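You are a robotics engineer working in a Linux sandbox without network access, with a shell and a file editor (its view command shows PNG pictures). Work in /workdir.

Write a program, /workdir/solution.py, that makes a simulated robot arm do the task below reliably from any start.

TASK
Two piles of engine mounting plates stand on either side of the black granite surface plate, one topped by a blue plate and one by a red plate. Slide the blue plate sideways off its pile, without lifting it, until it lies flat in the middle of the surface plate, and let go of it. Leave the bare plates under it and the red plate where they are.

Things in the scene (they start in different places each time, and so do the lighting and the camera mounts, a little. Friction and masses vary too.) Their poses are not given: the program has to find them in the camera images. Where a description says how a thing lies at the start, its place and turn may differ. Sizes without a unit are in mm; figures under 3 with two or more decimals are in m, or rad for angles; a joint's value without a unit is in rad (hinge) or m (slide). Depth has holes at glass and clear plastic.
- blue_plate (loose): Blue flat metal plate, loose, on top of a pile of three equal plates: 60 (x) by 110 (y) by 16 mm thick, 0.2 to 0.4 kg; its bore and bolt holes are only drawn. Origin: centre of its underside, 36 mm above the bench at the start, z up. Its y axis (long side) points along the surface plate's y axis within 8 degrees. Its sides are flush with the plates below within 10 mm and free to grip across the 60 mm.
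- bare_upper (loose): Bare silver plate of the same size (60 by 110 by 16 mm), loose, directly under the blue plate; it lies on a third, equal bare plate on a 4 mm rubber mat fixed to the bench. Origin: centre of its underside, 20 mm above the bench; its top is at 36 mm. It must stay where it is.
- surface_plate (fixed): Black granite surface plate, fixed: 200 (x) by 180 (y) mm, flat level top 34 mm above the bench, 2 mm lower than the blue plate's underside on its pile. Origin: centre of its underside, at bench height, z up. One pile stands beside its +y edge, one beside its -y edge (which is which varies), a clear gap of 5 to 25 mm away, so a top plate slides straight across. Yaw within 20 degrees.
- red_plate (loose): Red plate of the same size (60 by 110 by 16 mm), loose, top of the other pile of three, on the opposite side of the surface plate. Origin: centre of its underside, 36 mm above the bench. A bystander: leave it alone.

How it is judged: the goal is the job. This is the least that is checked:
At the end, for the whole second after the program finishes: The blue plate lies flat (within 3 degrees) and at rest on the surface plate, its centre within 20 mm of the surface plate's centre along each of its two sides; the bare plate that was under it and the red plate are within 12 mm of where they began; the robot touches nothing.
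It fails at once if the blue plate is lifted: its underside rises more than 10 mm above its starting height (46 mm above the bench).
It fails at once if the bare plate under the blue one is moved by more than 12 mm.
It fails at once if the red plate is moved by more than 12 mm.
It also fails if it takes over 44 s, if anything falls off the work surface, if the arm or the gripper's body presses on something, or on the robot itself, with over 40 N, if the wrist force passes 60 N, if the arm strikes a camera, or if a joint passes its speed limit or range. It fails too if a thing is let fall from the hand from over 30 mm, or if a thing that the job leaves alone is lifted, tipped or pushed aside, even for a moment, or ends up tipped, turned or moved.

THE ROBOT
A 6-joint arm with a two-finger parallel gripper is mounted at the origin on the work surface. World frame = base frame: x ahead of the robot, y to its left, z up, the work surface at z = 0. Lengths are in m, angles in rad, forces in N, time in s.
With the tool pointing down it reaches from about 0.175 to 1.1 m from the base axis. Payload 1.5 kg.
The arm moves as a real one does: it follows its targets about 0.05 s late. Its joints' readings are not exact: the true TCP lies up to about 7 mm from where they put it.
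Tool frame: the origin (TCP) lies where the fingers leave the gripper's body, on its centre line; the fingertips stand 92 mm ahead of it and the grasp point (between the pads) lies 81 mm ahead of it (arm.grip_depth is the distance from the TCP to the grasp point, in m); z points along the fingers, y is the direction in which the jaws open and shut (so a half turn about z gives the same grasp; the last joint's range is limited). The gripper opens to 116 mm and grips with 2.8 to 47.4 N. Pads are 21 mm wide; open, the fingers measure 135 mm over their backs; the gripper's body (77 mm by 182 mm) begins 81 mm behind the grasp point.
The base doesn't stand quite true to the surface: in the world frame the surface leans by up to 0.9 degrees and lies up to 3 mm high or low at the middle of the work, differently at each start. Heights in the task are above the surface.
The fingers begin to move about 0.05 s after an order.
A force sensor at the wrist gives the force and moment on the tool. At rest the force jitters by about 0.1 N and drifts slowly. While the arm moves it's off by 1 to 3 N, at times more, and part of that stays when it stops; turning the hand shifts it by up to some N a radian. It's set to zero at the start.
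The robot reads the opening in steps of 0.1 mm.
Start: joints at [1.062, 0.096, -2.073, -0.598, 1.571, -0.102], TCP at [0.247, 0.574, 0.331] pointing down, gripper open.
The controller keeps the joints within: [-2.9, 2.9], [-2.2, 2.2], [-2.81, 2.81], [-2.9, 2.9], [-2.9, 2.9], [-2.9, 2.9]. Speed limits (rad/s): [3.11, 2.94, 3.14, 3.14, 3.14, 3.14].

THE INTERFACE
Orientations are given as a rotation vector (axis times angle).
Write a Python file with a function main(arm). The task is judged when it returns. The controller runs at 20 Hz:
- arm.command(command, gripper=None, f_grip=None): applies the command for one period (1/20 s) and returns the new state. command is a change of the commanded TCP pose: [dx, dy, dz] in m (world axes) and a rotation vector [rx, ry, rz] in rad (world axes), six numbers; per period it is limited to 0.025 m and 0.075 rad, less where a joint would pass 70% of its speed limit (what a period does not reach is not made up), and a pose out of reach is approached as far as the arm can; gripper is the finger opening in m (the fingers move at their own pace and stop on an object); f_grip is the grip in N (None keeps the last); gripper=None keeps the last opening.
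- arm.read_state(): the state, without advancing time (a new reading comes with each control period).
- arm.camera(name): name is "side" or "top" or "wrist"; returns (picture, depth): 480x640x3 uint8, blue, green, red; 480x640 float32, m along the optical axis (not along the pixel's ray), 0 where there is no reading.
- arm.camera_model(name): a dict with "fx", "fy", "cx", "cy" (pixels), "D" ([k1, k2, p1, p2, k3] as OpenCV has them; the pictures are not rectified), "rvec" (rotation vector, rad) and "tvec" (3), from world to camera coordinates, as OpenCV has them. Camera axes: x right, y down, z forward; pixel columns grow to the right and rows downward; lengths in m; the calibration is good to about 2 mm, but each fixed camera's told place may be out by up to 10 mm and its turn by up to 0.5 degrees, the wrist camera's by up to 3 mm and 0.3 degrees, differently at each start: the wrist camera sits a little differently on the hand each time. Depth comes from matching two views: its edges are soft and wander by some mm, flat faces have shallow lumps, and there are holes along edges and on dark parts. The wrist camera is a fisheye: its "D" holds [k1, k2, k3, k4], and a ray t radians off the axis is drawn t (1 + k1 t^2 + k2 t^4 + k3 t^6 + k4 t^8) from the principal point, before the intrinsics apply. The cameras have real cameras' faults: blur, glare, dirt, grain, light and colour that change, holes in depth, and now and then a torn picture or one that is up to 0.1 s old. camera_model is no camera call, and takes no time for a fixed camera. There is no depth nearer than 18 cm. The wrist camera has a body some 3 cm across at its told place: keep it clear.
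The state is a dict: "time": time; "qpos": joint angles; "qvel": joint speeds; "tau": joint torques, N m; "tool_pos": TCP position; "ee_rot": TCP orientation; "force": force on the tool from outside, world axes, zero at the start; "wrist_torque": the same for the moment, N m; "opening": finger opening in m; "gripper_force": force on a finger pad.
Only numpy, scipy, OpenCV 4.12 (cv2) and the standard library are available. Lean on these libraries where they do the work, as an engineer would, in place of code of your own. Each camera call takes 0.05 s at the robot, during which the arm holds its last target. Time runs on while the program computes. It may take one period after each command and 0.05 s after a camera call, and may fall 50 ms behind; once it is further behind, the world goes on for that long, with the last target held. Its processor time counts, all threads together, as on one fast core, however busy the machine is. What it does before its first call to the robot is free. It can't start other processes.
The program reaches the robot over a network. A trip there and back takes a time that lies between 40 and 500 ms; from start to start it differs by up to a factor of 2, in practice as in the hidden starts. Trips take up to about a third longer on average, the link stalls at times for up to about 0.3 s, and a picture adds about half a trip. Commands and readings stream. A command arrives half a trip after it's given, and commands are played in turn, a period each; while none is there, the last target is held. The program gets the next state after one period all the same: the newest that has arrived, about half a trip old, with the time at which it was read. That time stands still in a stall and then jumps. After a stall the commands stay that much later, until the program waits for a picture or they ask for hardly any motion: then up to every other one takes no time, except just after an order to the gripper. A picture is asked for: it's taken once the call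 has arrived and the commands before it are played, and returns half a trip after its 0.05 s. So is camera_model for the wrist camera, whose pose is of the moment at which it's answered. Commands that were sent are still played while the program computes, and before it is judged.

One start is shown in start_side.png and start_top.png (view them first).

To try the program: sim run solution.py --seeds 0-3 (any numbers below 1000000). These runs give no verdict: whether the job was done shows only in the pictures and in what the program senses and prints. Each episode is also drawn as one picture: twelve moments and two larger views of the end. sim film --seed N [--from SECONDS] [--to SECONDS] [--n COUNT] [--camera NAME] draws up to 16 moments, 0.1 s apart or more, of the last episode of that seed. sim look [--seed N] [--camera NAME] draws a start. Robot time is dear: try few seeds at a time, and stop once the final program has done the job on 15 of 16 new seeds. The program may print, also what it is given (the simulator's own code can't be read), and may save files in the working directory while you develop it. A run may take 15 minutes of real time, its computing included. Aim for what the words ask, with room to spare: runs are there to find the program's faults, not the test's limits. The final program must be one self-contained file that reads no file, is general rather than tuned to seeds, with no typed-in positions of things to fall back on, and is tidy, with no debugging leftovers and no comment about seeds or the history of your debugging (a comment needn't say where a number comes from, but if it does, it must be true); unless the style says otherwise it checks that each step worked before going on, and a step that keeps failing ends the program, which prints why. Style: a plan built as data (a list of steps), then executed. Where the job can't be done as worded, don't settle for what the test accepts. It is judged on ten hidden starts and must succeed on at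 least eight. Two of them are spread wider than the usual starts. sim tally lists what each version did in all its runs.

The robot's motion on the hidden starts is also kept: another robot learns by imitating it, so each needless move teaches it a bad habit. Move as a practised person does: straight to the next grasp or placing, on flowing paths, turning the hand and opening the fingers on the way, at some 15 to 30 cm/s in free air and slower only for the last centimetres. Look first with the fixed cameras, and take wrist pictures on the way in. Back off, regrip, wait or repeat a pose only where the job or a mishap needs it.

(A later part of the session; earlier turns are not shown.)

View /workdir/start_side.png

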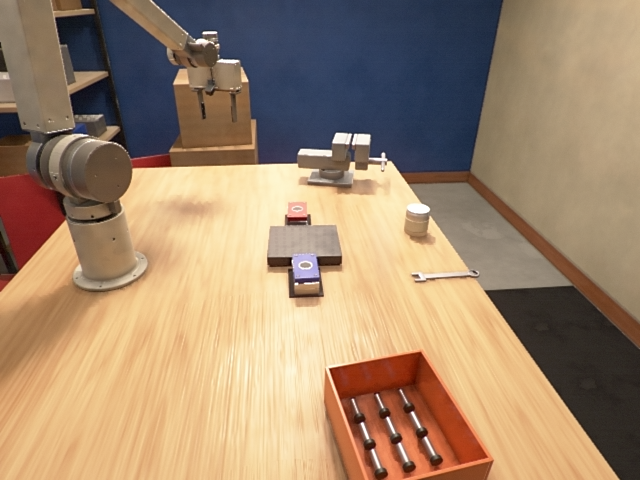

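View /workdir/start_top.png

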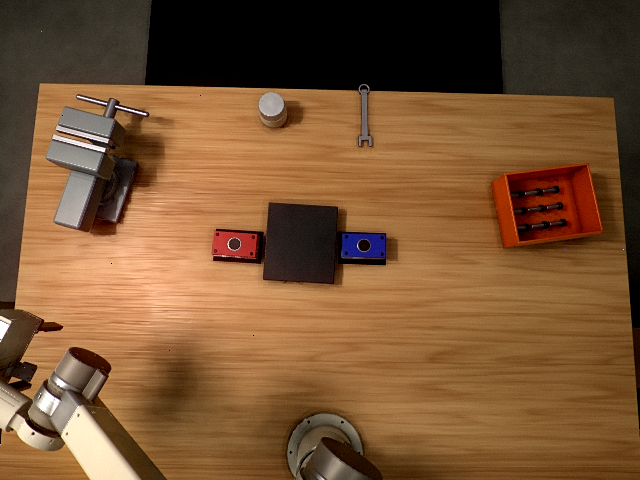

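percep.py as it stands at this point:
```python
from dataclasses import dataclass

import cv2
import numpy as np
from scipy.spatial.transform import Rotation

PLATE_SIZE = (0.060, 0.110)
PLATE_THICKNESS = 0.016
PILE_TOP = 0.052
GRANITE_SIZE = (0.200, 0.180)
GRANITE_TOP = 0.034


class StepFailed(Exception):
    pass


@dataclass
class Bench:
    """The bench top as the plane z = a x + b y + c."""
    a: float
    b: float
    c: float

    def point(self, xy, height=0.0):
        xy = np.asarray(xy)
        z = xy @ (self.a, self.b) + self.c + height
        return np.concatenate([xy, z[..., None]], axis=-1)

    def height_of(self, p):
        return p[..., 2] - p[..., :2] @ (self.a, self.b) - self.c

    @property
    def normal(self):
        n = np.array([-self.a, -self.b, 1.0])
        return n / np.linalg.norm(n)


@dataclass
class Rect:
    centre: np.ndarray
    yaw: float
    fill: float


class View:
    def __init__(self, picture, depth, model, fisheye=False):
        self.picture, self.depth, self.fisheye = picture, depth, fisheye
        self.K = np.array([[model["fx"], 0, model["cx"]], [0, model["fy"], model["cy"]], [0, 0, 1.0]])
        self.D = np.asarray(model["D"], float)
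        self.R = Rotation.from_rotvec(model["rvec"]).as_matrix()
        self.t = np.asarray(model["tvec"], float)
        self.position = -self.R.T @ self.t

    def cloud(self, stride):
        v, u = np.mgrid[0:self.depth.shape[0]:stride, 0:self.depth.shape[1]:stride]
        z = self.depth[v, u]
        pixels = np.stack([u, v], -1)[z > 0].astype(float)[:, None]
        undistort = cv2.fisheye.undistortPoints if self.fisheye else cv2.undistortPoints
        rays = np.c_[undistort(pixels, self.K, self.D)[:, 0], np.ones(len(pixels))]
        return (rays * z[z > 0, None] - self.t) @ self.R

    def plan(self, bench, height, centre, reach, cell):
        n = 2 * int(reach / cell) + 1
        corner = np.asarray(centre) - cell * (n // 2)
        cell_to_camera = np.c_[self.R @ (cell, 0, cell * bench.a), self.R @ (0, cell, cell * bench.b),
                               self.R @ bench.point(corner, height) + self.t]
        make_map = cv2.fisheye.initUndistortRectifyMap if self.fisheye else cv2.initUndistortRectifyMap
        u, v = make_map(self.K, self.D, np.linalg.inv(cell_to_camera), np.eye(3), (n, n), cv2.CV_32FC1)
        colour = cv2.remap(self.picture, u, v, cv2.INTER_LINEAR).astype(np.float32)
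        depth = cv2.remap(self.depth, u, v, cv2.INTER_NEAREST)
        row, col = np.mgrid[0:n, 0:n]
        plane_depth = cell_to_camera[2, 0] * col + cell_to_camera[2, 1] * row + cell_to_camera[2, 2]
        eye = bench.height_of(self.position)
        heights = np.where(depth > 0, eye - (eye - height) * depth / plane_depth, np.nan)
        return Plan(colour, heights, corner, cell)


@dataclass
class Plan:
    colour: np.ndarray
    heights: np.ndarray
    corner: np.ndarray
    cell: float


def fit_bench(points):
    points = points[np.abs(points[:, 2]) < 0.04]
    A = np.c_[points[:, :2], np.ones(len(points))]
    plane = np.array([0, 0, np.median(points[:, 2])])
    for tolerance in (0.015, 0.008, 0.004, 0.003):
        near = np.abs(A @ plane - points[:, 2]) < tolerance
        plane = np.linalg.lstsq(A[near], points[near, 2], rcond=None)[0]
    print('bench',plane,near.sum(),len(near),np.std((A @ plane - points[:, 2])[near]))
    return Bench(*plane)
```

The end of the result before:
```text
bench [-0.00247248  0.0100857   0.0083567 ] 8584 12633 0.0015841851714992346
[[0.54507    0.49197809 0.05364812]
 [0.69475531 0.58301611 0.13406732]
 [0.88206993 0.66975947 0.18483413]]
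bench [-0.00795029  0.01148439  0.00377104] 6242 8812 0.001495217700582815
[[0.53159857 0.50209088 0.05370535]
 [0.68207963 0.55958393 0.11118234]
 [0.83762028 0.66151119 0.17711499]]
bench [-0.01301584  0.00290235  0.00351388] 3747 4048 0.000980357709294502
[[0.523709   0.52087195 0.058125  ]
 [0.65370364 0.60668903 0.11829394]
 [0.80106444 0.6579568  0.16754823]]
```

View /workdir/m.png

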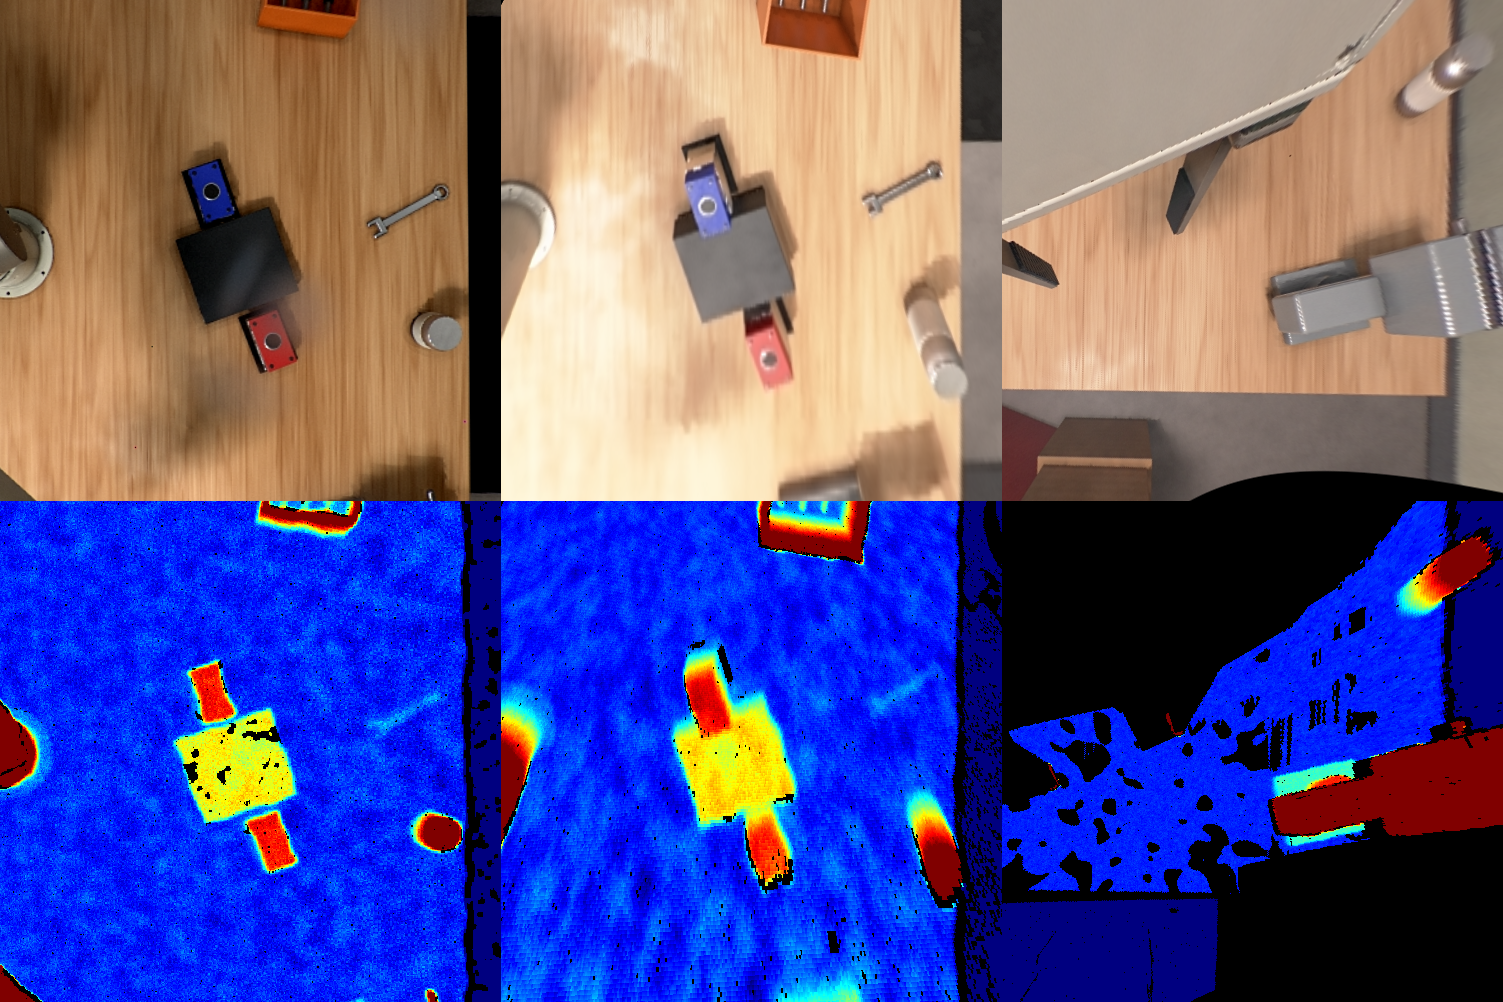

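```bash
cd /workdir; cat > solution.py <<'E'
"""Slide the blue plate off its pile to the middle of the granite surface plate."""
from dataclasses import dataclass

import cv2
import numpy as np
from scipy.optimize import minimize
from scipy.spatial.transform import Rotation
from scipy.special import expit

# The things (m); heights are above the bench.
PLATE_SIZE = (0.060, 0.110)
PILE_TOP = 0.052
GRANITE_SIZE = (0.200, 0.180)
GRANITE_TOP = 0.034
STEP_DOWN = 0.002

# The robot.
PERIOD = 0.05
FINGER_LENGTH = 0.092

# The motion.
LOOK_HEIGHT = 0.115
GRIP_HEIGHT = 0.0425
CLEAR_HEIGHT = 0.110
OPENING = 0.090
GRIP_FORCE = 5.0


class StepFailed(Exception):
    pass


# ---------------------------------------------------------------- seeing

@dataclass
class Bench:
    """The bench top as the plane z = a x + b y + c."""
    a: float
    b: float
    c: float

    def point(self, xy, height):
        return np.array([xy[0], xy[1], self.a * xy[0] + self.b * xy[1] + self.c + height])

    def height_of(self, point):
        return point[2] - self.point(point, 0.0)[2]


@dataclass
class Rect:
    """A rectangle lying on the bench; yaw is the direction of its x side."""
    centre: np.ndarray
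    yaw: float

    @property
    def axes(self):
        c, s = np.cos(self.yaw), np.sin(self.yaw)
        return np.array([[c, -s], [s, c]])

    def local(self, xy):
        return (xy - self.centre) @ self.axes


@dataclass
class Plan:
    """A picture redrawn from straight above: columns run along x, rows along y."""
    colour: np.ndarray
    heights: np.ndarray
    corner: np.ndarray
    cell: float


class View:
    """A picture with its depth and its camera's calibration."""

    def __init__(self, picture, depth, model, fisheye=False):
        self.picture, self.depth = picture, depth
        self.lens = cv2.fisheye if fisheye else cv2
        self.K = np.array([[model["fx"], 0, model["cx"]], [0, model["fy"], model["cy"]], [0, 0, 1.0]])
        self.D = np.asarray(model["D"], float)
        self.R = Rotation.from_rotvec(model["rvec"]).as_matrix()
        self.t = np.asarray(model["tvec"], float)

    def cloud(self, stride=4):
        v, u = np.mgrid[0:self.depth.shape[0]:stride, 0:self.depth.shape[1]:stride]
        z = self.depth[v, u]
        if np.count_nonzero(z) < 500:
            raise StepFailed("the picture has hardly any depth")
        pixels = np.stack([u, v], -1)[z > 0].astype(float)[:, None]
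        rays = np.c_[self.lens.undistortPoints(pixels, self.K, self.D)[:, 0], np.ones(len(pixels))]
        return (rays * z[z > 0, None] - self.t) @ self.R

    def bench(self, centre, reach):
        """Fit the bench top within reach of a place."""
        points = self.cloud()
        points = points[(np.abs(points[:, 2]) < 0.025) & (np.linalg.norm(points[:, :2] - centre, axis=1) < reach)]
        if len(points) < 300:
            raise StepFailed("too little of the bench is in view")
        terms = np.c_[points[:, :2], np.ones(len(points))]
        plane = np.array([0.0, 0.0, np.median(points[:, 2])])
        for tolerance in (0.015, 0.008, 0.004, 0.003, 0.003):
            near = np.abs(terms @ plane - points[:, 2]) < tolerance
            plane = np.linalg.lstsq(terms[near], points[near, 2], rcond=None)[0]
        if near.mean() < 0.5 or np.hypot(*plane[:2]) > np.radians(2.5):
            raise StepFailed("the depth shows no level bench")
        return Bench(*plane)

    def plan(self, bench, height, centre, reach, cell):
        """Redraw the picture on the level at a height above the bench."""
        n = 2 * int(reach / cell) + 1
        corner = np.asarray(centre) - cell * (n // 2)
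        to_camera = np.c_[self.R @ (cell, 0, cell * bench.a), self.R @ (0, cell, cell * bench.b),
                          self.R @ bench.point(corner, height) + self.t]
        u, v = self.lens.initUndistortRectifyMap(self.K, self.D, np.linalg.inv(to_camera), np.eye(3),
                                                 (n, n), cv2.CV_32FC1)
        colour = cv2.remap(self.picture, u, v, cv2.INTER_LINEAR).astype(np.float32)
        depth = cv2.remap(self.depth, u, v, cv2.INTER_NEAREST)
        row, col = np.mgrid[0:n, 0:n]
        level_depth = to_camera[2, 0] * col + to_camera[2, 1] * row + to_camera[2, 2]
        eye = bench.height_of(-self.R.T @ self.t)
        heights = np.where(depth > 0, eye - (eye - height) * depth / level_depth, np.nan)
        return Plan(colour, heights, corner, cell)


def fit_rect(plan, evidence, size, name, least_match):
    """Place a rectangle of known size where it covers the most evidence (+1 for, -1 against)."""
    evidence = evidence.astype(np.float32)
    cells = np.array(size) / plan.cell
    smooth = cv2.boxFilter(evidence, -1, tuple(int(c) for c in cells))
    middle = np.array(cv2.minMaxLoc(smooth)[3], float)
    half = int(0.75 * cells.max())
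    patch = cv2.getRectSubPix(evidence, (2 * half + 1, 2 * half + 1), tuple(middle))
    row, col = np.mgrid[-half:half + 1, -half:half + 1].astype(np.float32)

    def mismatch(pose):
        x, y, yaw = (np.float32(p) for p in (pose[0], pose[1], np.radians(pose[2])))
        u = (col - x) * np.cos(yaw) + (row - y) * np.sin(yaw)
        v = (row - y) * np.cos(yaw) - (col - x) * np.sin(yaw)
        cover = expit(float(cells[0]) / 2 - np.abs(u)) * expit(float(cells[1]) / 2 - np.abs(v))
        return -float((cover * patch).sum()) / cells.prod()

    start = np.array(min(((0.0, 0.0, yaw) for yaw in range(-40, 41, 5)), key=mismatch))
    best = minimize(mismatch, start, method="Nelder-Mead",
                    options={"initial_simplex": start + np.r_[np.zeros((1, 3)), 3 * np.eye(3)],
                             "xatol": 0.05, "fatol": 1e-4})
    print(name, 'match', -best.fun)
    if -best.fun < least_match:
        raise StepFailed(f"the {name} is not to be seen (match {-best.fun:.2f})")
    return Rect(plan.corner + plan.cell * (middle + best.x[:2]), np.radians(best.x[2]))


def find_blue_plate(view, bench, top, centre, reach, cell):
    plan = view.plan(bench, top, centre, reach, cell)
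    blue, green, red = np.moveaxis(plan.colour, -1, 0)
    blueness = (blue - np.maximum(green, red)) / (blue + 25.0)
    evidence = np.clip((blueness - 0.18) / 0.1, -1, 1)
    evidence[np.abs(plan.heights - top) > 0.06] = -1
    return fit_rect(plan, evidence, PLATE_SIZE, "blue plate", 0.25)


def find_granite(view, bench, centre, reach):
    plan = view.plan(bench, GRANITE_TOP, centre, reach, 0.003)
    grey = plan.colour.mean(axis=-1)
    dark = grey < 0.6 * np.median(grey)
    level = np.abs(plan.heights - GRANITE_TOP + 0.003) < 0.013
    evidence = np.where(np.isnan(plan.heights), np.where(dark, 0.5, -1.0), np.where(level, 1.0, -1.0))
    return fit_rect(plan, evidence, GRANITE_SIZE, "surface plate", 0.5)


# ---------------------------------------------------------------- moving

def ease(u):
    u = np.clip(u, 0.0, 1.0)
    return u ** 3 * (10 - 15 * u + 6 * u * u)


def hand_turn(yaw):
    """Fingers down, jaws along the x side of a rectangle with this yaw."""
    return Rotation.from_euler("z", yaw + np.pi / 2) * Rotation.from_euler("x", np.pi)


class Hand:
    def __init__(self, arm):
        self.arm = arm
        self.state = arm.read_state()
        self.sync()

    def measured(self):
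        turn = Rotation.from_rotvec(self.state["ee_rot"])
        return self.state["tool_pos"] + turn.apply([0, 0, FINGER_LENGTH]), turn

    def sync(self):
        self.tip, self.turn = self.measured()

    def step(self, tip, turn, opening=None, force=None):
        along = [0, 0, FINGER_LENGTH]
        shift = (tip - turn.apply(along)) - (self.tip - self.turn.apply(along))
        self.state = self.arm.command(np.r_[shift, (turn * self.turn.inv()).as_rotvec()], opening, force)
        self.tip, self.turn = tip, turn

    def hold(self, seconds, opening=None, force=None):
        for _ in range(round(seconds / PERIOD)):
            self.step(self.tip, self.turn, opening, force)

    def move(self, tip, turn, seconds, opening=None, lead=1.0):
        start, start_turn = self.tip, self.turn
        twist = (turn * start_turn.inv()).as_rotvec()
        n = round(seconds / PERIOD)
        for u in np.arange(1, n + 1) / n:
            early = ease(u / lead)
            self.step(start + (tip - start) * (early, early, ease(u)),
                      Rotation.from_rotvec(twist * early) * start_turn, opening)


def main(arm):
    hand = Hand(arm)
    view = View(*arm.camera("top"), arm.camera_model("top"))
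    bench = view.bench((0.55, 0), 0.45)
    blue = find_blue_plate(view, bench, PILE_TOP, (0.55, 0), 0.55, 0.002)
    granite = find_granite(view, bench, blue.centre, 0.35)
    print(bench, blue, granite, granite.local(blue.centre))
    goal = bench.point(blue.centre, LOOK_HEIGHT)
    hand.move(goal, hand_turn(blue.yaw), 0.5 + np.linalg.norm(goal - hand.tip) / 0.25, OPENING)
    hand.hold(0.1)
    view = View(*arm.camera("wrist"), arm.camera_model("wrist"), True)
    hand.state = arm.read_state()
    print('lag', hand.measured()[0] - hand.tip)
    hand.sync()
    bench = view.bench(blue.centre, 0.3)
    near = find_blue_plate(view, bench, PILE_TOP, blue.centre, 0.12, 0.001)
    print(bench, near)
    target = near.centre + granite.centre - blue.centre
    hand.move(bench.point(near.centre, GRIP_HEIGHT), hand_turn(near.yaw), 1.2, lead=0.7)
    hand.hold(1.0, 0.0, GRIP_FORCE)
    hand.move(bench.point(target, GRIP_HEIGHT - 0.001), hand.turn, 2.5)
    hand.hold(0.5)
    hand.move(bench.point(target, GRIP_HEIGHT - 0.004), hand.turn, 1.0)
    hand.hold(0.5)
    hand.hold(0.6, OPENING)
    hand.move(bench.point(target, CLEAR_HEIGHT), hand.turn, 0.8)
    hand.hold(0.1)
    view = View(*arm.camera("wrist"), arm.camera_model("wrist"), True)
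    # touch test
    hand.hold(1.0, 0.0, 20)
    hand.move(bench.point(target, 0.058), hand.turn, 0.8)
    hand.hold(0.5)
    f0 = hand.state['force'][2]
    for i in range(100):
        hand.step(hand.tip - (0, 0, 0.0002), hand.turn)
        if hand.state['force'][2] - f0 > 6: break
    hand.hold(0.5)
    print('touch', bench.height_of(hand.measured()[0]), hand.state['force'])
    hand.move(bench.point(target, CLEAR_HEIGHT), hand.turn, 0.8)
E
cat > wrap.txt <<'E'


_main = main
def main(arm):
    import pickle, os
    log = {'cmd': [], 'cam': [], 'model': []}
    class P:
        grip_depth = arm.grip_depth
        def command(s, c, gripper=None, f_grip=None):
            r = arm.command(c, gripper, f_grip); log['cmd'].append((np.array(c), gripper, f_grip, r)); return r
        def read_state(s): return arm.read_state()
        def camera(s, n):
            r = arm.camera(n); log['cam'].append((n, r, arm.read_state(), len(log['cmd']))); return r
        def camera_model(s, n):
            r = arm.camera_model(n); log['model'].append((n, r, arm.read_state())); return r
    log['s0'] = arm.read_state()
    try:
        _main(P())
    finally:
        f = 'data/r%03d.pkl' % (len(os.listdir('data')))
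        while os.path.exists(f): f += 'x'
        pickle.dump(log, open(f, 'wb')); print(f)
E
cat solution.py wrap.txt > dev.py; sim run dev.py --seeds 0-1
```

```text
seed 0: ran (19.52 s, 0.06 s of it while the program computed)
  peaks (forces smoothed over 0.04 s; joint_speed as a share of its limit): {'wrist_N': 13.3, 'joint_speed': 0.34}
  printed:
    blue plate match 0.6961263020833334
    surface plate match 0.8508126220703124
    Bench(a=np.float64(-0.0028373169601193823), b=np.float64(0.009872235977845787), c=np.float64(0.00845559680688807)) Rect(centre=array([ 0.42076699, -0.11484718]), yaw=np.float64(-0.3209257290642994)) Rect(centre=array([0.47267653, 0.03103573]), yaw=np.float64(-0.32617349137786816)) [-0.00242874 -0.15482417]
    lag [0.00014019 0.00067346 0.00090753]
    blue plate match 0.6084168590198864
    Bench(a=np.float64(-0.01177361121497705), b=np.float64(0.015683709563853343), c=np.float64(0.004412447851990971)) Rect(centre=array([ 0.41104154, -0.11563471]), yaw=np.float64(-0.2965976099677577))
    touch 0.04984264673837548 [-2.95288112  0.14490899 13.14757827]
    data/r002.pkl
seed 1: ran (19.77 s)
  peaks (forces smoothed over 0.04 s; joint_speed as a share of its limit): {'wrist_N': 8.81, 'joint_speed': 0.37}
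  printed:
    blue plate match 0.7633415453361743
    surface plate match 0.8882329101562499
    Bench(a=np.float64(-0.015388045933942227), b=np.float64(0.006896474377189778), c=np.float64(-0.002245624249449834)) Rect(centre=array([ 0.66126675, -0.12639572]), yaw=np.float64(0.3455070079348351)) Rect(centre=array([0.61030559, 0.02752428]), yaw=np.float64(0.32353507564467826)) [-0.00061712 -0.16213583]
    lag [-2.79810871e-05  6.79647765e-04  8.64367552e-04]
    blue plate match 0.6228190104166667
    Bench(a=np.float64(-0.021278766824553406), b=np.float64(0.0033796342892598247), c=np.float64(0.007574922877399779)) Rect(centre=array([ 0.66160256, -0.14004909]), yaw=np.float64(0.35890759684743484))
    touch 0.04994560683542548 [-1.43559417  1.39484406  8.61996706]
    data/r001.pkl
seed 0 drawn, picture: /workdir/pics/film_3_0.png
seed 1 drawn, picture: /workdir/pics/film_3_1.png
2 run
```

```bash
cd /workdir; python3 -c "import matplotlib; print(matplotlib.__version__)"; cat > an.py <<'E'
import pickle,sys,numpy as np,cv2
from scipy.spatial.transform import Rotation as R
np.set_printoptions(precision=2,suppress=True,linewidth=200)
L=pickle.load(open(sys.argv[1],'rb'))
for n,m,s in L['model']:
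    if n=='wrist':
        Rc=R.from_rotvec(m['rvec']).as_matrix(); c=-Rc.T@m['tvec'];Rt=R.from_rotvec(s['ee_rot']).as_matrix()
        print(Rt.T@(c-s['tool_pos'])*1000, R.from_matrix(Rt.T@Rc.T).as_rotvec(degrees=True))
p=L['s0']['tool_pos'].copy()
a,b,st=map(int,sys.argv[2:5])
for i,(c,g,f,s) in enumerate(L['cmd']):
    p+=c[:3]
    if a<=i<b and i%st==0: print(i,'%.2f'%s['time'],p*1000,s['tool_pos']*1000,s['force'],s['wrist_torque'],'%.1f %.1f'%(s['opening']*1000,s['gripper_force']))
cv2.imwrite('m.png',np.hstack([c[1][0] for c in L['cam']]))
E
python3 an.py data/r002.pkl 60 400 2
```

View /workdir/m.png

View /workdir/pics/film_3_0.png

```text
[ 66.72  -3.75 -86.65] [-10.13 -10.13  89.54]
[ 66.72  -3.75 -86.65] [-10.13 -10.13  89.54]
60 3.21 [ 419.15 -108.45  214.21] [413.62 -99.87 215.22] [-0.52 -0.79 -0.09] [-0.01 -0.01 -0.  ] 90.0 0.0
62 3.32 [ 420.15 -112.4   213.54] [ 417.56 -107.69  214.72] [ 0.54 -1.27 -0.22] [-0.01 -0.01  0.  ] 90.0 0.0
64 3.42 [ 420.63 -114.29  213.22] [ 419.47 -111.83  214.18] [-0.76 -0.18  0.23] [-0.01  0.01  0.  ] 90.0 0.0
66 3.52 [ 420.76 -114.83  213.13] [ 420.28 -113.71  213.85] [-0.15  0.24 -0.33] [ 0.01  0.01 -0.  ] 90.0 0.0
68 3.62 [ 420.77 -114.85  213.13] [ 420.59 -114.2   213.82] [-0.42  0.17 -0.24] [ 0.    0.01 -0.  ] 90.0 0.0
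70 3.91 [ 420.75 -114.85  213.07] [ 420.88 -114.32  214.08] [-0.18  0.26 -0.23] [ 0.01  0.01 -0.  ] 90.0 0.0
72 4.01 [ 420.35 -114.9   211.82] [ 420.93 -114.34  214.09] [-0.23  0.37 -0.02] [ 0.02  0.01 -0.  ] 90.0 0.0
74 4.11 [ 419.2  -115.06  207.85] [ 421.36 -114.64  213.72] [-0.09  0.24  0.24] [ 0.02  0.02 -0.  ] 90.0 0.0
76 4.21 [ 417.38 -115.31  200.68] [ 422.48 -115.88  212.18] [0.13 0.03 0.48] [0.03 0.02 0.  ] 90.0 0.0
78 4.31 [ 415.22 -115.61  190.62] [ 422.23 -116.9   206.57] [0.17 0.13 0.3 ] [-0.01 -0.02  0.  ] 90.0 0.0
80 4.41 [ 413.21 -115.88  178.6 ] [ 419.09 -116.78  195.53] [-1.11  1.05  0.44] [0.02 0.02 0.01] 90.0 0.0
82 4.51 [ 411.76 -116.08  165.88] [ 416.55 -116.85  182.92] [ 0.1   0.23 -0.43] [ 0.01  0.02 -0.  ] 90.0 0.0
84 4.61 [ 411.08 -116.17  153.86] [ 414.86 -117.    169.68] [0.14 0.38 0.12] [ 0.01  0.02 -0.  ] 90.0 0.0
86 4.71 [ 410.98 -116.19  143.8 ] [ 413.87 -117.03  156.84] [-0.74 -0.73  0.19] [0.01 0.01 0.  ] 90.0 0.0
88 4.81 [ 410.98 -116.19  136.63] [ 413.52 -116.97  145.84] [-0.48 -0.66 -0.57] [0.01 0.02 0.01] 90.0 0.0
90 4.91 [ 410.98 -116.19  132.66] [ 413.36 -116.9   137.83] [ 0.45 -0.16 -0.18] [0.01 0.01 0.  ] 90.0 0.0
92 5.01 [ 410.98 -116.19  131.41] [ 412.63 -116.56  133.26] [ 0.14 -0.24 -0.35] [0.01 0.01 0.  ] 90.0 0.0
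94 5.11 [ 410.98 -116.19  131.35] [ 411.94 -116.29  132.03] [-0.62 -0.02 -0.24] [0.02 0.02 0.  ] 90.0 0.0
96 5.21 [ 410.98 -116.19  131.35] [ 411.53 -116.19  131.86] [-0.23 -0.16 -0.09] [0.   0.01 0.  ] 87.9 0.0
98 5.31 [ 410.98 -116.19  131.35] [ 411.28 -116.12  131.73] [-0.18 -0.09 -0.16] [ 0.01  0.01 -0.  ] 76.9 0.0
100 5.41 [ 410.98 -116.19  131.35] [ 411.13 -116.07  131.65] [-0.33  0.25 -0.1 ] [ 0.02  0.   -0.  ] 64.0 0.0
102 5.51 [ 410.98 -116.19  131.35] [ 411.08 -116.06  131.63] [ 0.16 -0.07  0.38] [-0.01 -0.06  0.02] 60.0 5.0
104 5.61 [ 410.98 -116.19  131.35] [ 411.08 -116.06  131.63] [ 0.25 -0.03  0.39] [-0.02 -0.06  0.01] 60.0 5.0
106 5.71 [ 410.98 -116.19  131.35] [ 411.08 -116.06  131.63] [ 0.22 -0.1   0.36] [-0.02 -0.07  0.01] 60.0 5.0
108 5.81 [ 410.98 -116.19  131.35] [ 411.08 -116.06  131.63] [0.45 0.53 0.22] [ 0.07 -0.13  0.  ] 60.0 5.0
110 5.91 [ 410.98 -116.19  131.35] [ 411.04 -116.06  131.64] [ 0.03  0.23 -2.62] [ 0.05 -0.02  0.  ] 60.0 5.0
112 6.01 [ 410.98 -116.19  131.35] [ 410.64 -115.94  131.65] [-0.17  0.2  -2.32] [ 0.01 -0.04  0.  ] 60.0 5.0
114 6.11 [ 410.99 -116.18  131.35] [ 410.44 -115.85  131.66] [-0.27  0.13 -3.45] [ 0.03  0.01 -0.  ] 60.0 5.0
116 6.21 [ 411.08 -115.9   131.35] [ 410.41 -115.84  131.69] [-0.33  0.11 -3.68] [0.02 0.01 0.  ] 60.0 5.0
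118 6.31 [ 411.43 -114.94  131.36] [ 410.42 -115.84  131.73] [-0.34  0.11 -3.73] [0.02 0.01 0.01] 60.0 5.0
120 6.41 [ 412.12 -112.98  131.37] [ 410.44 -115.77  131.73] [-0.34 -0.12 -3.71] [-0.01  0.02  0.  ] 60.0 5.0
122 6.51 [ 413.25 -109.81  131.38] [ 410.91 -114.09  131.73] [-1.2  -0.47 -3.81] [-0.01  0.02  0.  ] 60.0 5.0
124 6.60 [ 414.85 -105.33  131.4 ] [ 411.79 -110.85  131.73] [-0.64 -0.43 -3.81] [-0.    0.03  0.  ] 60.0 5.0
126 6.71 [416.92 -99.51 131.43] [ 413.22 -105.42  131.74] [ 0.38 -0.11 -2.73] [-0.    0.02 -0.  ] 60.0 5.0
128 6.81 [419.45 -92.4  131.46] [414.83 -99.1  131.77] [-0.17 -1.21 -1.1 ] [-0.1   0.06  0.  ] 60.0 5.0
130 6.91 [422.39 -84.12 131.5 ] [417.28 -91.78 132.16] [-1.19  0.4  -3.09] [0.01 0.06 0.01] 60.0 5.0
132 7.01 [425.7  -74.83 131.54] [421.5  -83.89 133.49] [-0.42 -0.28 -2.86] [-0.01  0.   -0.01] 60.0 5.0
134 7.11 [429.28 -64.76 131.59] [425.71 -74.87 133.96] [-0.47  0.52 -2.99] [0.01 0.02 0.  ] 60.0 5.0
136 7.21 [433.06 -54.14 131.64] [429.42 -64.81 133.49] [-0.53  0.26 -3.25] [ 0.02  0.02 -0.01] 60.0 5.0
138 7.31 [436.94 -43.25 131.69] [433.03 -54.12 132.92] [-0.11  0.34 -3.52] [0.02 0.03 0.  ] 60.0 5.0
140 7.41 [440.81 -32.35 131.74] [436.86 -43.19 132.66] [-0.8   0.89 -3.26] [0.02 0.02 0.01] 60.0 5.0
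142 7.51 [444.59 -21.74 131.79] [440.8  -32.28 132.61] [-0.62  0.4  -3.87] [ 0.03  0.02 -0.  ] 60.0 5.0
144 7.61 [448.18 -11.66 131.84] [444.63 -21.64 132.63] [-0.34  0.15 -4.28] [0.03 0.01 0.01] 60.0 5.0
146 7.71 [451.48  -2.38 131.88] [448.25 -11.54 132.66] [-0.53  0.99 -3.72] [0.03 0.01 0.  ] 60.0 5.0
148 7.81 [454.43   5.9  131.92] [451.58  -2.22 132.69] [ 0.25  0.81 -3.96] [ 0.04  0.01 -0.  ] 60.0 5.0
150 7.91 [456.96  13.01 131.95] [454.55   6.09 132.72] [-0.48  1.42 -2.81] [ 0.04  0.   -0.  ] 60.0 5.0
152 8.01 [459.03  18.84 131.98] [457.11  13.23 132.75] [-0.58 -0.21 -3.82] [0.04 0.01 0.  ] 60.0 5.0
154 8.10 [460.62  23.32 132.  ] [459.05  18.64 132.78] [-0.15  0.39 -3.23] [0.04 0.   0.01] 60.0 5.0
156 8.21 [461.75  26.49 132.01] [460.81  23.58 132.8 ] [-0.98  0.73 -3.25] [0.04 0.02 0.01] 60.0 5.0
158 8.31 [462.45  28.45 132.02] [461.94  26.75 132.82] [-0.31  0.   -3.62] [ 0.05  0.01 -0.01] 60.0 5.0
160 8.41 [462.79  29.41 132.03] [462.64  28.7  132.82] [-0.37  0.08 -3.46] [ 0.04  0.02 -0.01] 60.0 5.0
162 8.51 [462.89  29.68 132.03] [462.97  29.64 132.83] [-0.32  0.51 -3.67] [ 0.04  0.02 -0.  ] 60.0 5.0
164 8.61 [462.89  29.69 132.03] [463.04  29.87 132.82] [-0.3   0.04 -3.64] [0.02 0.02 0.01] 60.0 5.0
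166 8.71 [462.89  29.69 132.03] [463.04  29.87 132.82] [-0.23 -0.01 -3.62] [ 0.02  0.03 -0.  ] 60.0 5.0
168 8.81 [462.89  29.69 132.03] [463.03  29.87 132.82] [-0.28  0.02 -3.58] [ 0.02  0.03 -0.  ] 60.0 5.0
170 8.91 [462.89  29.69 132.03] [463.03  29.87 132.82] [-0.29  0.   -3.58] [0.02 0.02 0.  ] 60.0 5.0
172 9.01 [462.89  29.69 132.03] [463.04  29.87 132.82] [-0.27  0.11 -3.64] [ 0.02  0.02 -0.  ] 60.0 5.0
174 9.10 [462.89  29.69 132.03] [463.04  29.92 132.82] [-0.39  0.29 -3.6 ] [ 0.05  0.02 -0.01] 60.0 5.0
176 9.21 [462.89  29.69 131.95] [463.04  29.93 132.82] [-0.36 -0.   -3.68] [0.02 0.03 0.  ] 60.0 5.0
178 9.31 [462.89  29.69 131.72] [463.04  29.93 132.82] [-0.25 -0.02 -3.61] [0.02 0.02 0.01] 60.0 5.0
180 9.41 [462.89  29.69 131.32] [462.95  29.94 132.54] [-0.35  0.07 -3.21] [0.02 0.   0.  ] 60.0 5.0
182 9.45 [462.89  29.69 130.81] [462.85  29.95 132.24] [-0.27  0.1  -3.48] [ 0.03  0.02 -0.  ] 60.0 5.0
184 9.61 [462.89  29.69 130.25] [462.45  29.98 131.07] [ 0.11 -0.07 -3.24] [0.02 0.01 0.01] 60.0 5.0
186 9.71 [462.89  29.69 129.73] [462.44  29.98 130.64] [-1.11  0.07  0.14] [-0.01  0.06 -0.01] 60.0 5.0
188 9.81 [462.89  29.69 129.34] [463.01  29.93 130.61] [-1.2  -0.07  1.51] [0.03 0.32 0.  ] 60.0 5.0
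190 9.91 [462.89  29.69 129.11] [463.52  29.9  130.62] [-1.68  0.22  4.23] [0.06 0.52 0.01] 60.0 5.0
192 10.01 [462.89  29.69 129.03] [463.69  29.89 130.49] [-1.85  0.26  5.51] [0.06 0.48 0.01] 60.0 5.0
194 10.11 [462.89  29.69 129.03] [463.78  29.88 130.47] [-2.08  0.16  6.81] [0.06 0.53 0.  ] 60.0 5.0
196 10.21 [462.89  29.69 129.03] [463.78  29.88 130.46] [-2.18  0.24  6.88] [ 0.07  0.55 -0.01] 60.0 5.0
198 10.31 [462.89  29.69 129.03] [463.78  29.88 130.46] [-2.2   0.12  6.82] [0.07 0.55 0.  ] 60.0 5.0
200 10.41 [462.89  29.69 129.03] [463.78  29.88 130.46] [-2.27  0.2   6.94] [ 0.07  0.55 -0.01] 60.0 5.0
202 10.51 [462.89  29.69 129.03] [463.78  29.88 130.46] [-2.17  0.25  6.97] [ 0.07  0.55 -0.01] 60.0 5.0
204 10.61 [462.89  29.69 129.03] [463.78  29.88 130.46] [-2.25  0.16  6.86] [ 0.07  0.55 -0.  ] 60.0 5.0
206 10.71 [462.89  29.69 129.03] [463.78  29.88 130.46] [-2.22  0.2   6.84] [ 0.06  0.55 -0.01] 60.0 5.0
208 10.81 [462.89  29.69 129.03] [463.74  29.88 130.41] [-0.29 -0.19  0.33] [ 0.01  0.   -0.  ] 68.1 0.0
210 10.91 [462.89  29.69 129.03] [463.73  29.88 130.4 ] [-0.11  0.02  0.17] [0.01 0.01 0.01] 80.6 0.0
212 11.01 [462.89  29.69 129.03] [463.67  29.88 130.23] [-0.25  0.04  0.13] [0.01 0.02 0.01] 88.7 0.0
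214 11.11 [462.89  29.69 129.03] [463.59  29.89 130.  ] [-0.42  0.01  0.01] [0.01 0.01 0.01] 89.9 0.0
216 11.21 [462.89  29.69 129.19] [463.58  29.89 129.96] [-0.33  0.11  0.  ] [ 0.01  0.01 -0.  ] 90.0 0.0
218 11.31 [462.89  29.69 132.52] [463.58  29.89 129.96] [-0.38  0.06 -0.03] [0.01 0.02 0.  ] 90.0 0.0
220 11.41 [462.89  29.69 141.9 ] [463.54  29.96 130.03] [-0.08 -0.4  -0.58] [ 0.01  0.   -0.  ] 90.0 0.0
222 11.51 [462.89  29.69 156.49] [462.49  30.24 133.46] [-0.34 -0.02 -2.17] [ 0.02  0.03 -0.  ] 90.0 0.0
224 11.61 [462.89  29.69 173.07] [462.33  30.31 145.74] [-0.84 -0.55 -0.29] [0.01 0.01 0.  ] 90.0 0.0
226 11.71 [462.89  29.69 187.66] [461.48  30.42 162.15] [-0.89 -0.47  0.36] [ 0.01  0.02 -0.  ] 90.0 0.0
228 11.81 [462.89  29.69 197.04] [461.23  30.49 179.18] [-0.97 -0.46  0.82] [ 0.01  0.01 -0.  ] 90.0 0.0
230 11.91 [462.89  29.69 200.37] [462.07  30.47 193.16] [ 0.56 -0.13  1.36] [0.02 0.   0.01] 90.0 0.0
232 12.01 [462.89  29.69 200.53] [462.67  30.44 200.44] [-0.29 -0.31  0.14] [0.02 0.01 0.  ] 90.0 0.0
234 12.34 [462.89  29.69 200.53] [462.56  30.44 201.16] [-0.19  0.14 -0.06] [0.01 0.01 0.  ] 90.0 0.0
236 12.43 [462.89  29.69 200.53] [462.53  30.44 201.12] [-0.36  0.23  0.  ] [0.01 0.01 0.  ] 88.5 0.0
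238 12.54 [462.89  29.69 200.53] [462.88  30.42 201.4 ] [-0.21  0.39  0.08] [ 0.01 -0.    0.  ] 76.9 0.0
240 12.64 [462.89  29.69 200.53] [463.28  30.39 201.72] [-0.25  0.21  0.12] [ 0.01  0.01 -0.  ] 64.0 0.0
242 12.73 [462.89  29.69 200.53] [463.31  30.39 201.74] [-0.32  0.17 -0.04] [ 0.01  0.01 -0.  ] 52.1 0.0
244 12.83 [462.89  29.69 200.53] [463.31  30.39 201.74] [-0.25  0.15  0.06] [ 0.02  0.01 -0.01] 39.0 0.0
246 12.94 [462.89  29.69 200.53] [463.31  30.39 201.74] [-0.22  0.16 -0.02] [ 0.01  0.01 -0.  ] 24.7 0.0
248 13.04 [462.89  29.69 200.53] [463.31  30.39 201.74] [-0.23  0.2   0.1 ] [ 0.01  0.   -0.  ] 11.6 0.0
250 13.14 [462.89  29.69 200.53] [463.31  30.39 201.74] [-0.16  0.17  0.05] [ 0.02  0.01 -0.01] 1.8 0.0
252 13.24 [462.89  29.69 200.53] [463.31  30.39 201.74] [-0.25  0.14  0.03] [ 0.01  0.   -0.  ] 0.5 0.0
254 13.34 [462.89  29.69 200.41] [463.31  30.39 201.74] [-0.27  0.24  0.01] [0.01 0.01 0.  ] 0.5 0.0
256 13.44 [462.89  29.69 197.99] [463.31  30.39 201.7 ] [-0.32  0.34  0.38] [0.02 0.01 0.01] 0.5 0.0
258 13.54 [462.89  29.69 191.17] [462.96  30.42 199.42] [-0.87  0.77 -0.2 ] [0.02 0.05 0.  ] 0.5 0.0
260 13.64 [462.89  29.69 180.56] [465.    30.27 194.9 ] [-0.9   0.22  0.24] [0.   0.01 0.  ] 0.5 0.0
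262 13.74 [462.89  29.69 168.5 ] [467.19  30.11 185.68] [-0.87  0.35  0.83] [ 0.01 -0.   -0.  ] 0.5 0.0
264 13.84 [462.89  29.69 157.89] [467.55  30.08 173.01] [-0.95 -0.49  0.46] [ 0.01  0.01 -0.  ] 0.5 0.0
266 13.94 [462.89  29.69 151.06] [466.82  30.13 160.63] [-1.13 -0.04 -0.28] [0.01 0.02 0.  ] 0.5 0.0
268 14.04 [462.89  29.69 148.64] [466.11  30.18 152.24] [-0.33  0.58 -0.37] [ 0.02  0.01 -0.  ] 0.5 0.0
270 14.13 [462.89  29.69 148.53] [464.94  30.27 149.02] [-0.3   0.21 -0.38] [ 0.02  0.   -0.  ] 0.5 0.0
272 14.24 [462.89  29.69 148.53] [463.9   30.35 148.49] [-0.41  0.1  -0.05] [0.01 0.02 0.  ] 0.5 0.0
274 14.34 [462.89  29.69 148.53] [463.33  30.39 148.17] [-0.33  0.09  0.12] [ 0.01  0.01 -0.  ] 0.5 0.0
276 14.44 [462.89  29.69 148.53] [463.01  30.41 148.04] [-0.27  0.13 -0.2 ] [0.01 0.01 0.  ] 0.5 0.0
278 14.54 [462.89  29.69 148.53] [462.99  30.41 148.5 ] [-0.22 -0.04  0.1 ] [ 0.02  0.01 -0.01] 0.5 0.0
280 14.64 [462.89  29.69 148.33] [463.06  30.41 148.99] [-0.3  -0.1  -0.04] [0.   0.01 0.  ] 0.5 0.0
282 14.74 [462.89  29.69 147.93] [463.13  30.3  149.2 ] [-0.3   0.03 -0.18] [ 0.02  0.01 -0.  ] 0.5 0.0
284 14.84 [462.89  29.69 147.53] [463.3   29.96 149.41] [-0.39  0.09 -0.13] [0.   0.01 0.  ] 0.5 0.0
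286 14.94 [462.89  29.69 147.13] [463.47  29.84 149.62] [-0.41 -0.15  0.01] [ 0.01  0.02 -0.  ] 0.5 0.0
288 15.04 [462.89  29.69 146.73] [463.64  29.82 149.84] [-0.53  0.07 -0.04] [0.   0.02 0.  ] 0.5 0.0
290 15.14 [462.89  29.69 146.33] [463.71  29.82 149.58] [-0.65  0.25  0.11] [ 0.01  0.02 -0.  ] 0.5 0.0
292 15.24 [462.89  29.69 145.93] [463.5   29.83 148.46] [-0.01  0.35 -0.11] [ 0.01  0.02 -0.  ] 0.5 0.0
294 15.34 [462.89  29.69 145.53] [463.31  29.85 147.4 ] [-0.5   0.01 -0.16] [ 0.01  0.01 -0.  ] 0.5 0.0
296 15.44 [462.89  29.69 145.13] [463.22  29.86 146.65] [-0.22  0.03  0.16] [0.01 0.02 0.  ] 0.5 0.0
298 15.54 [462.89  29.69 144.73] [463.19  29.86 146.11] [-0.4  -0.06  0.07] [0.01 0.02 0.  ] 0.5 0.0
300 15.64 [462.89  29.69 144.33] [463.19  29.86 145.66] [-0.04 -0.13  0.03] [0.01 0.01 0.  ] 0.5 0.0
302 15.73 [462.89  29.69 143.93] [463.2   29.86 145.28] [0.01 0.19 0.16] [ 0.01  0.01 -0.  ] 0.5 0.0
304 15.84 [462.89  29.69 143.53] [463.21  29.86 144.84] [-0.14  0.27 -0.06] [ 0.01  0.01 -0.  ] 0.5 0.0
306 15.94 [462.89  29.69 143.13] [463.22  29.86 144.44] [-0.21  0.27 -0.01] [0.01 0.   0.01] 0.5 0.0
308 16.04 [462.89  29.69 142.73] [463.23  29.86 144.04] [-0.13 -0.04  0.15] [ 0.01  0.02 -0.  ] 0.5 0.0
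310 16.14 [462.89  29.69 142.33] [463.24  29.85 143.65] [-0.11  0.22  0.07] [ 0.01  0.01 -0.  ] 0.5 0.0
312 16.24 [462.89  29.69 141.93] [462.91  29.88 143.06] [-0.14 -0.05  0.04] [ 0.01  0.01 -0.  ] 0.5 0.0
314 16.34 [462.89  29.69 141.53] [462.59  29.9  142.45] [-0.25 -0.04  0.07] [ 0.02  0.02 -0.  ] 0.5 0.0
316 16.40 [462.89  29.69 141.13] [462.61  29.9  142.23] [-0.6  -0.08  0.19] [0.02 0.01 0.  ] 0.5 0.0
318 16.54 [462.89  29.69 140.73] [462.58  29.9  141.74] [-0.38  0.08  0.  ] [0.01 0.01 0.01] 0.5 0.0
320 16.64 [462.89  29.69 140.33] [462.61  29.9  141.57] [-0.22  0.22  0.25] [ 0.01  0.01 -0.01] 0.5 0.0
322 16.74 [462.89  29.69 139.93] [462.73  29.89 141.32] [-1.81  0.22  4.44] [0.05 0.34 0.01] 0.5 2.2
324 16.84 [462.89  29.69 139.53] [463.01  29.87 141.29] [-1.92  0.24  7.85] [0.07 0.45 0.01] 0.5 3.9
326 16.94 [462.89  29.69 139.53] [463.26  29.86 141.27] [-2.71 -0.02 10.86] [ 0.09  0.57 -0.  ] 0.5 5.4
328 17.04 [462.89  29.69 139.53] [463.47  29.84 141.26] [-3.14 -0.09 13.49] [ 0.08  0.66 -0.  ] 0.5 6.6
330 17.14 [462.89  29.69 139.53] [463.47  29.84 141.26] [-2.95  0.21 13.15] [0.08 0.65 0.  ] 0.5 6.5
332 17.24 [462.89  29.69 139.53] [463.47  29.84 141.26] [-2.94  0.17 13.15] [ 0.08  0.66 -0.  ] 0.5 6.5
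334 17.34 [462.89  29.69 139.53] [463.47  29.84 141.26] [-2.95  0.14 13.15] [0.08 0.64 0.  ] 0.5 6.5
336 17.44 [462.89  29.69 140.51] [463.48  29.84 141.26] [-3.04  0.1  13.07] [ 0.07  0.65 -0.  ] 0.5 6.5
338 17.54 [462.89  29.69 145.84] [463.47  29.84 141.26] [-2.97  0.1  13.28] [ 0.07  0.65 -0.01] 0.5 6.5
340 17.64 [462.89  29.69 156.32] [462.49  29.9  142.01] [ 0.39  0.83 -1.04] [ 0.01 -0.    0.  ] 0.5 0.0
342 17.74 [462.89  29.69 170.03] [461.27  30.   149.47] [-0.9  -0.27 -0.63] [0.01 0.02 0.01] 0.5 0.0
344 17.84 [462.89  29.69 183.74] [460.49  30.06 162.86] [0.27 0.45 0.23] [0.01 0.01 0.  ] 0.5 0.0
346 17.93 [462.89  29.69 194.21] [459.03  30.17 175.57] [-0.85  0.93  0.62] [0.01 0.02 0.  ] 0.5 0.0
348 18.04 [462.89  29.69 199.55] [458.81  30.19 188.94] [-0.85 -0.01  0.54] [ 0.01  0.01 -0.  ] 0.5 0.0
350 18.14 [462.89  29.69 200.53] [459.82  30.11 196.94] [-1.44 -0.09  0.41] [0.01 0.02 0.  ] 0.5 0.0
Traceback (most recent call last):
  File "<string>", line 1, in <module>
    import matplotlib; print(matplotlib.__version__)
    ^^^^^^^^^^^^^^^^^
ModuleNotFoundError: No module named 'matplotlib'
```

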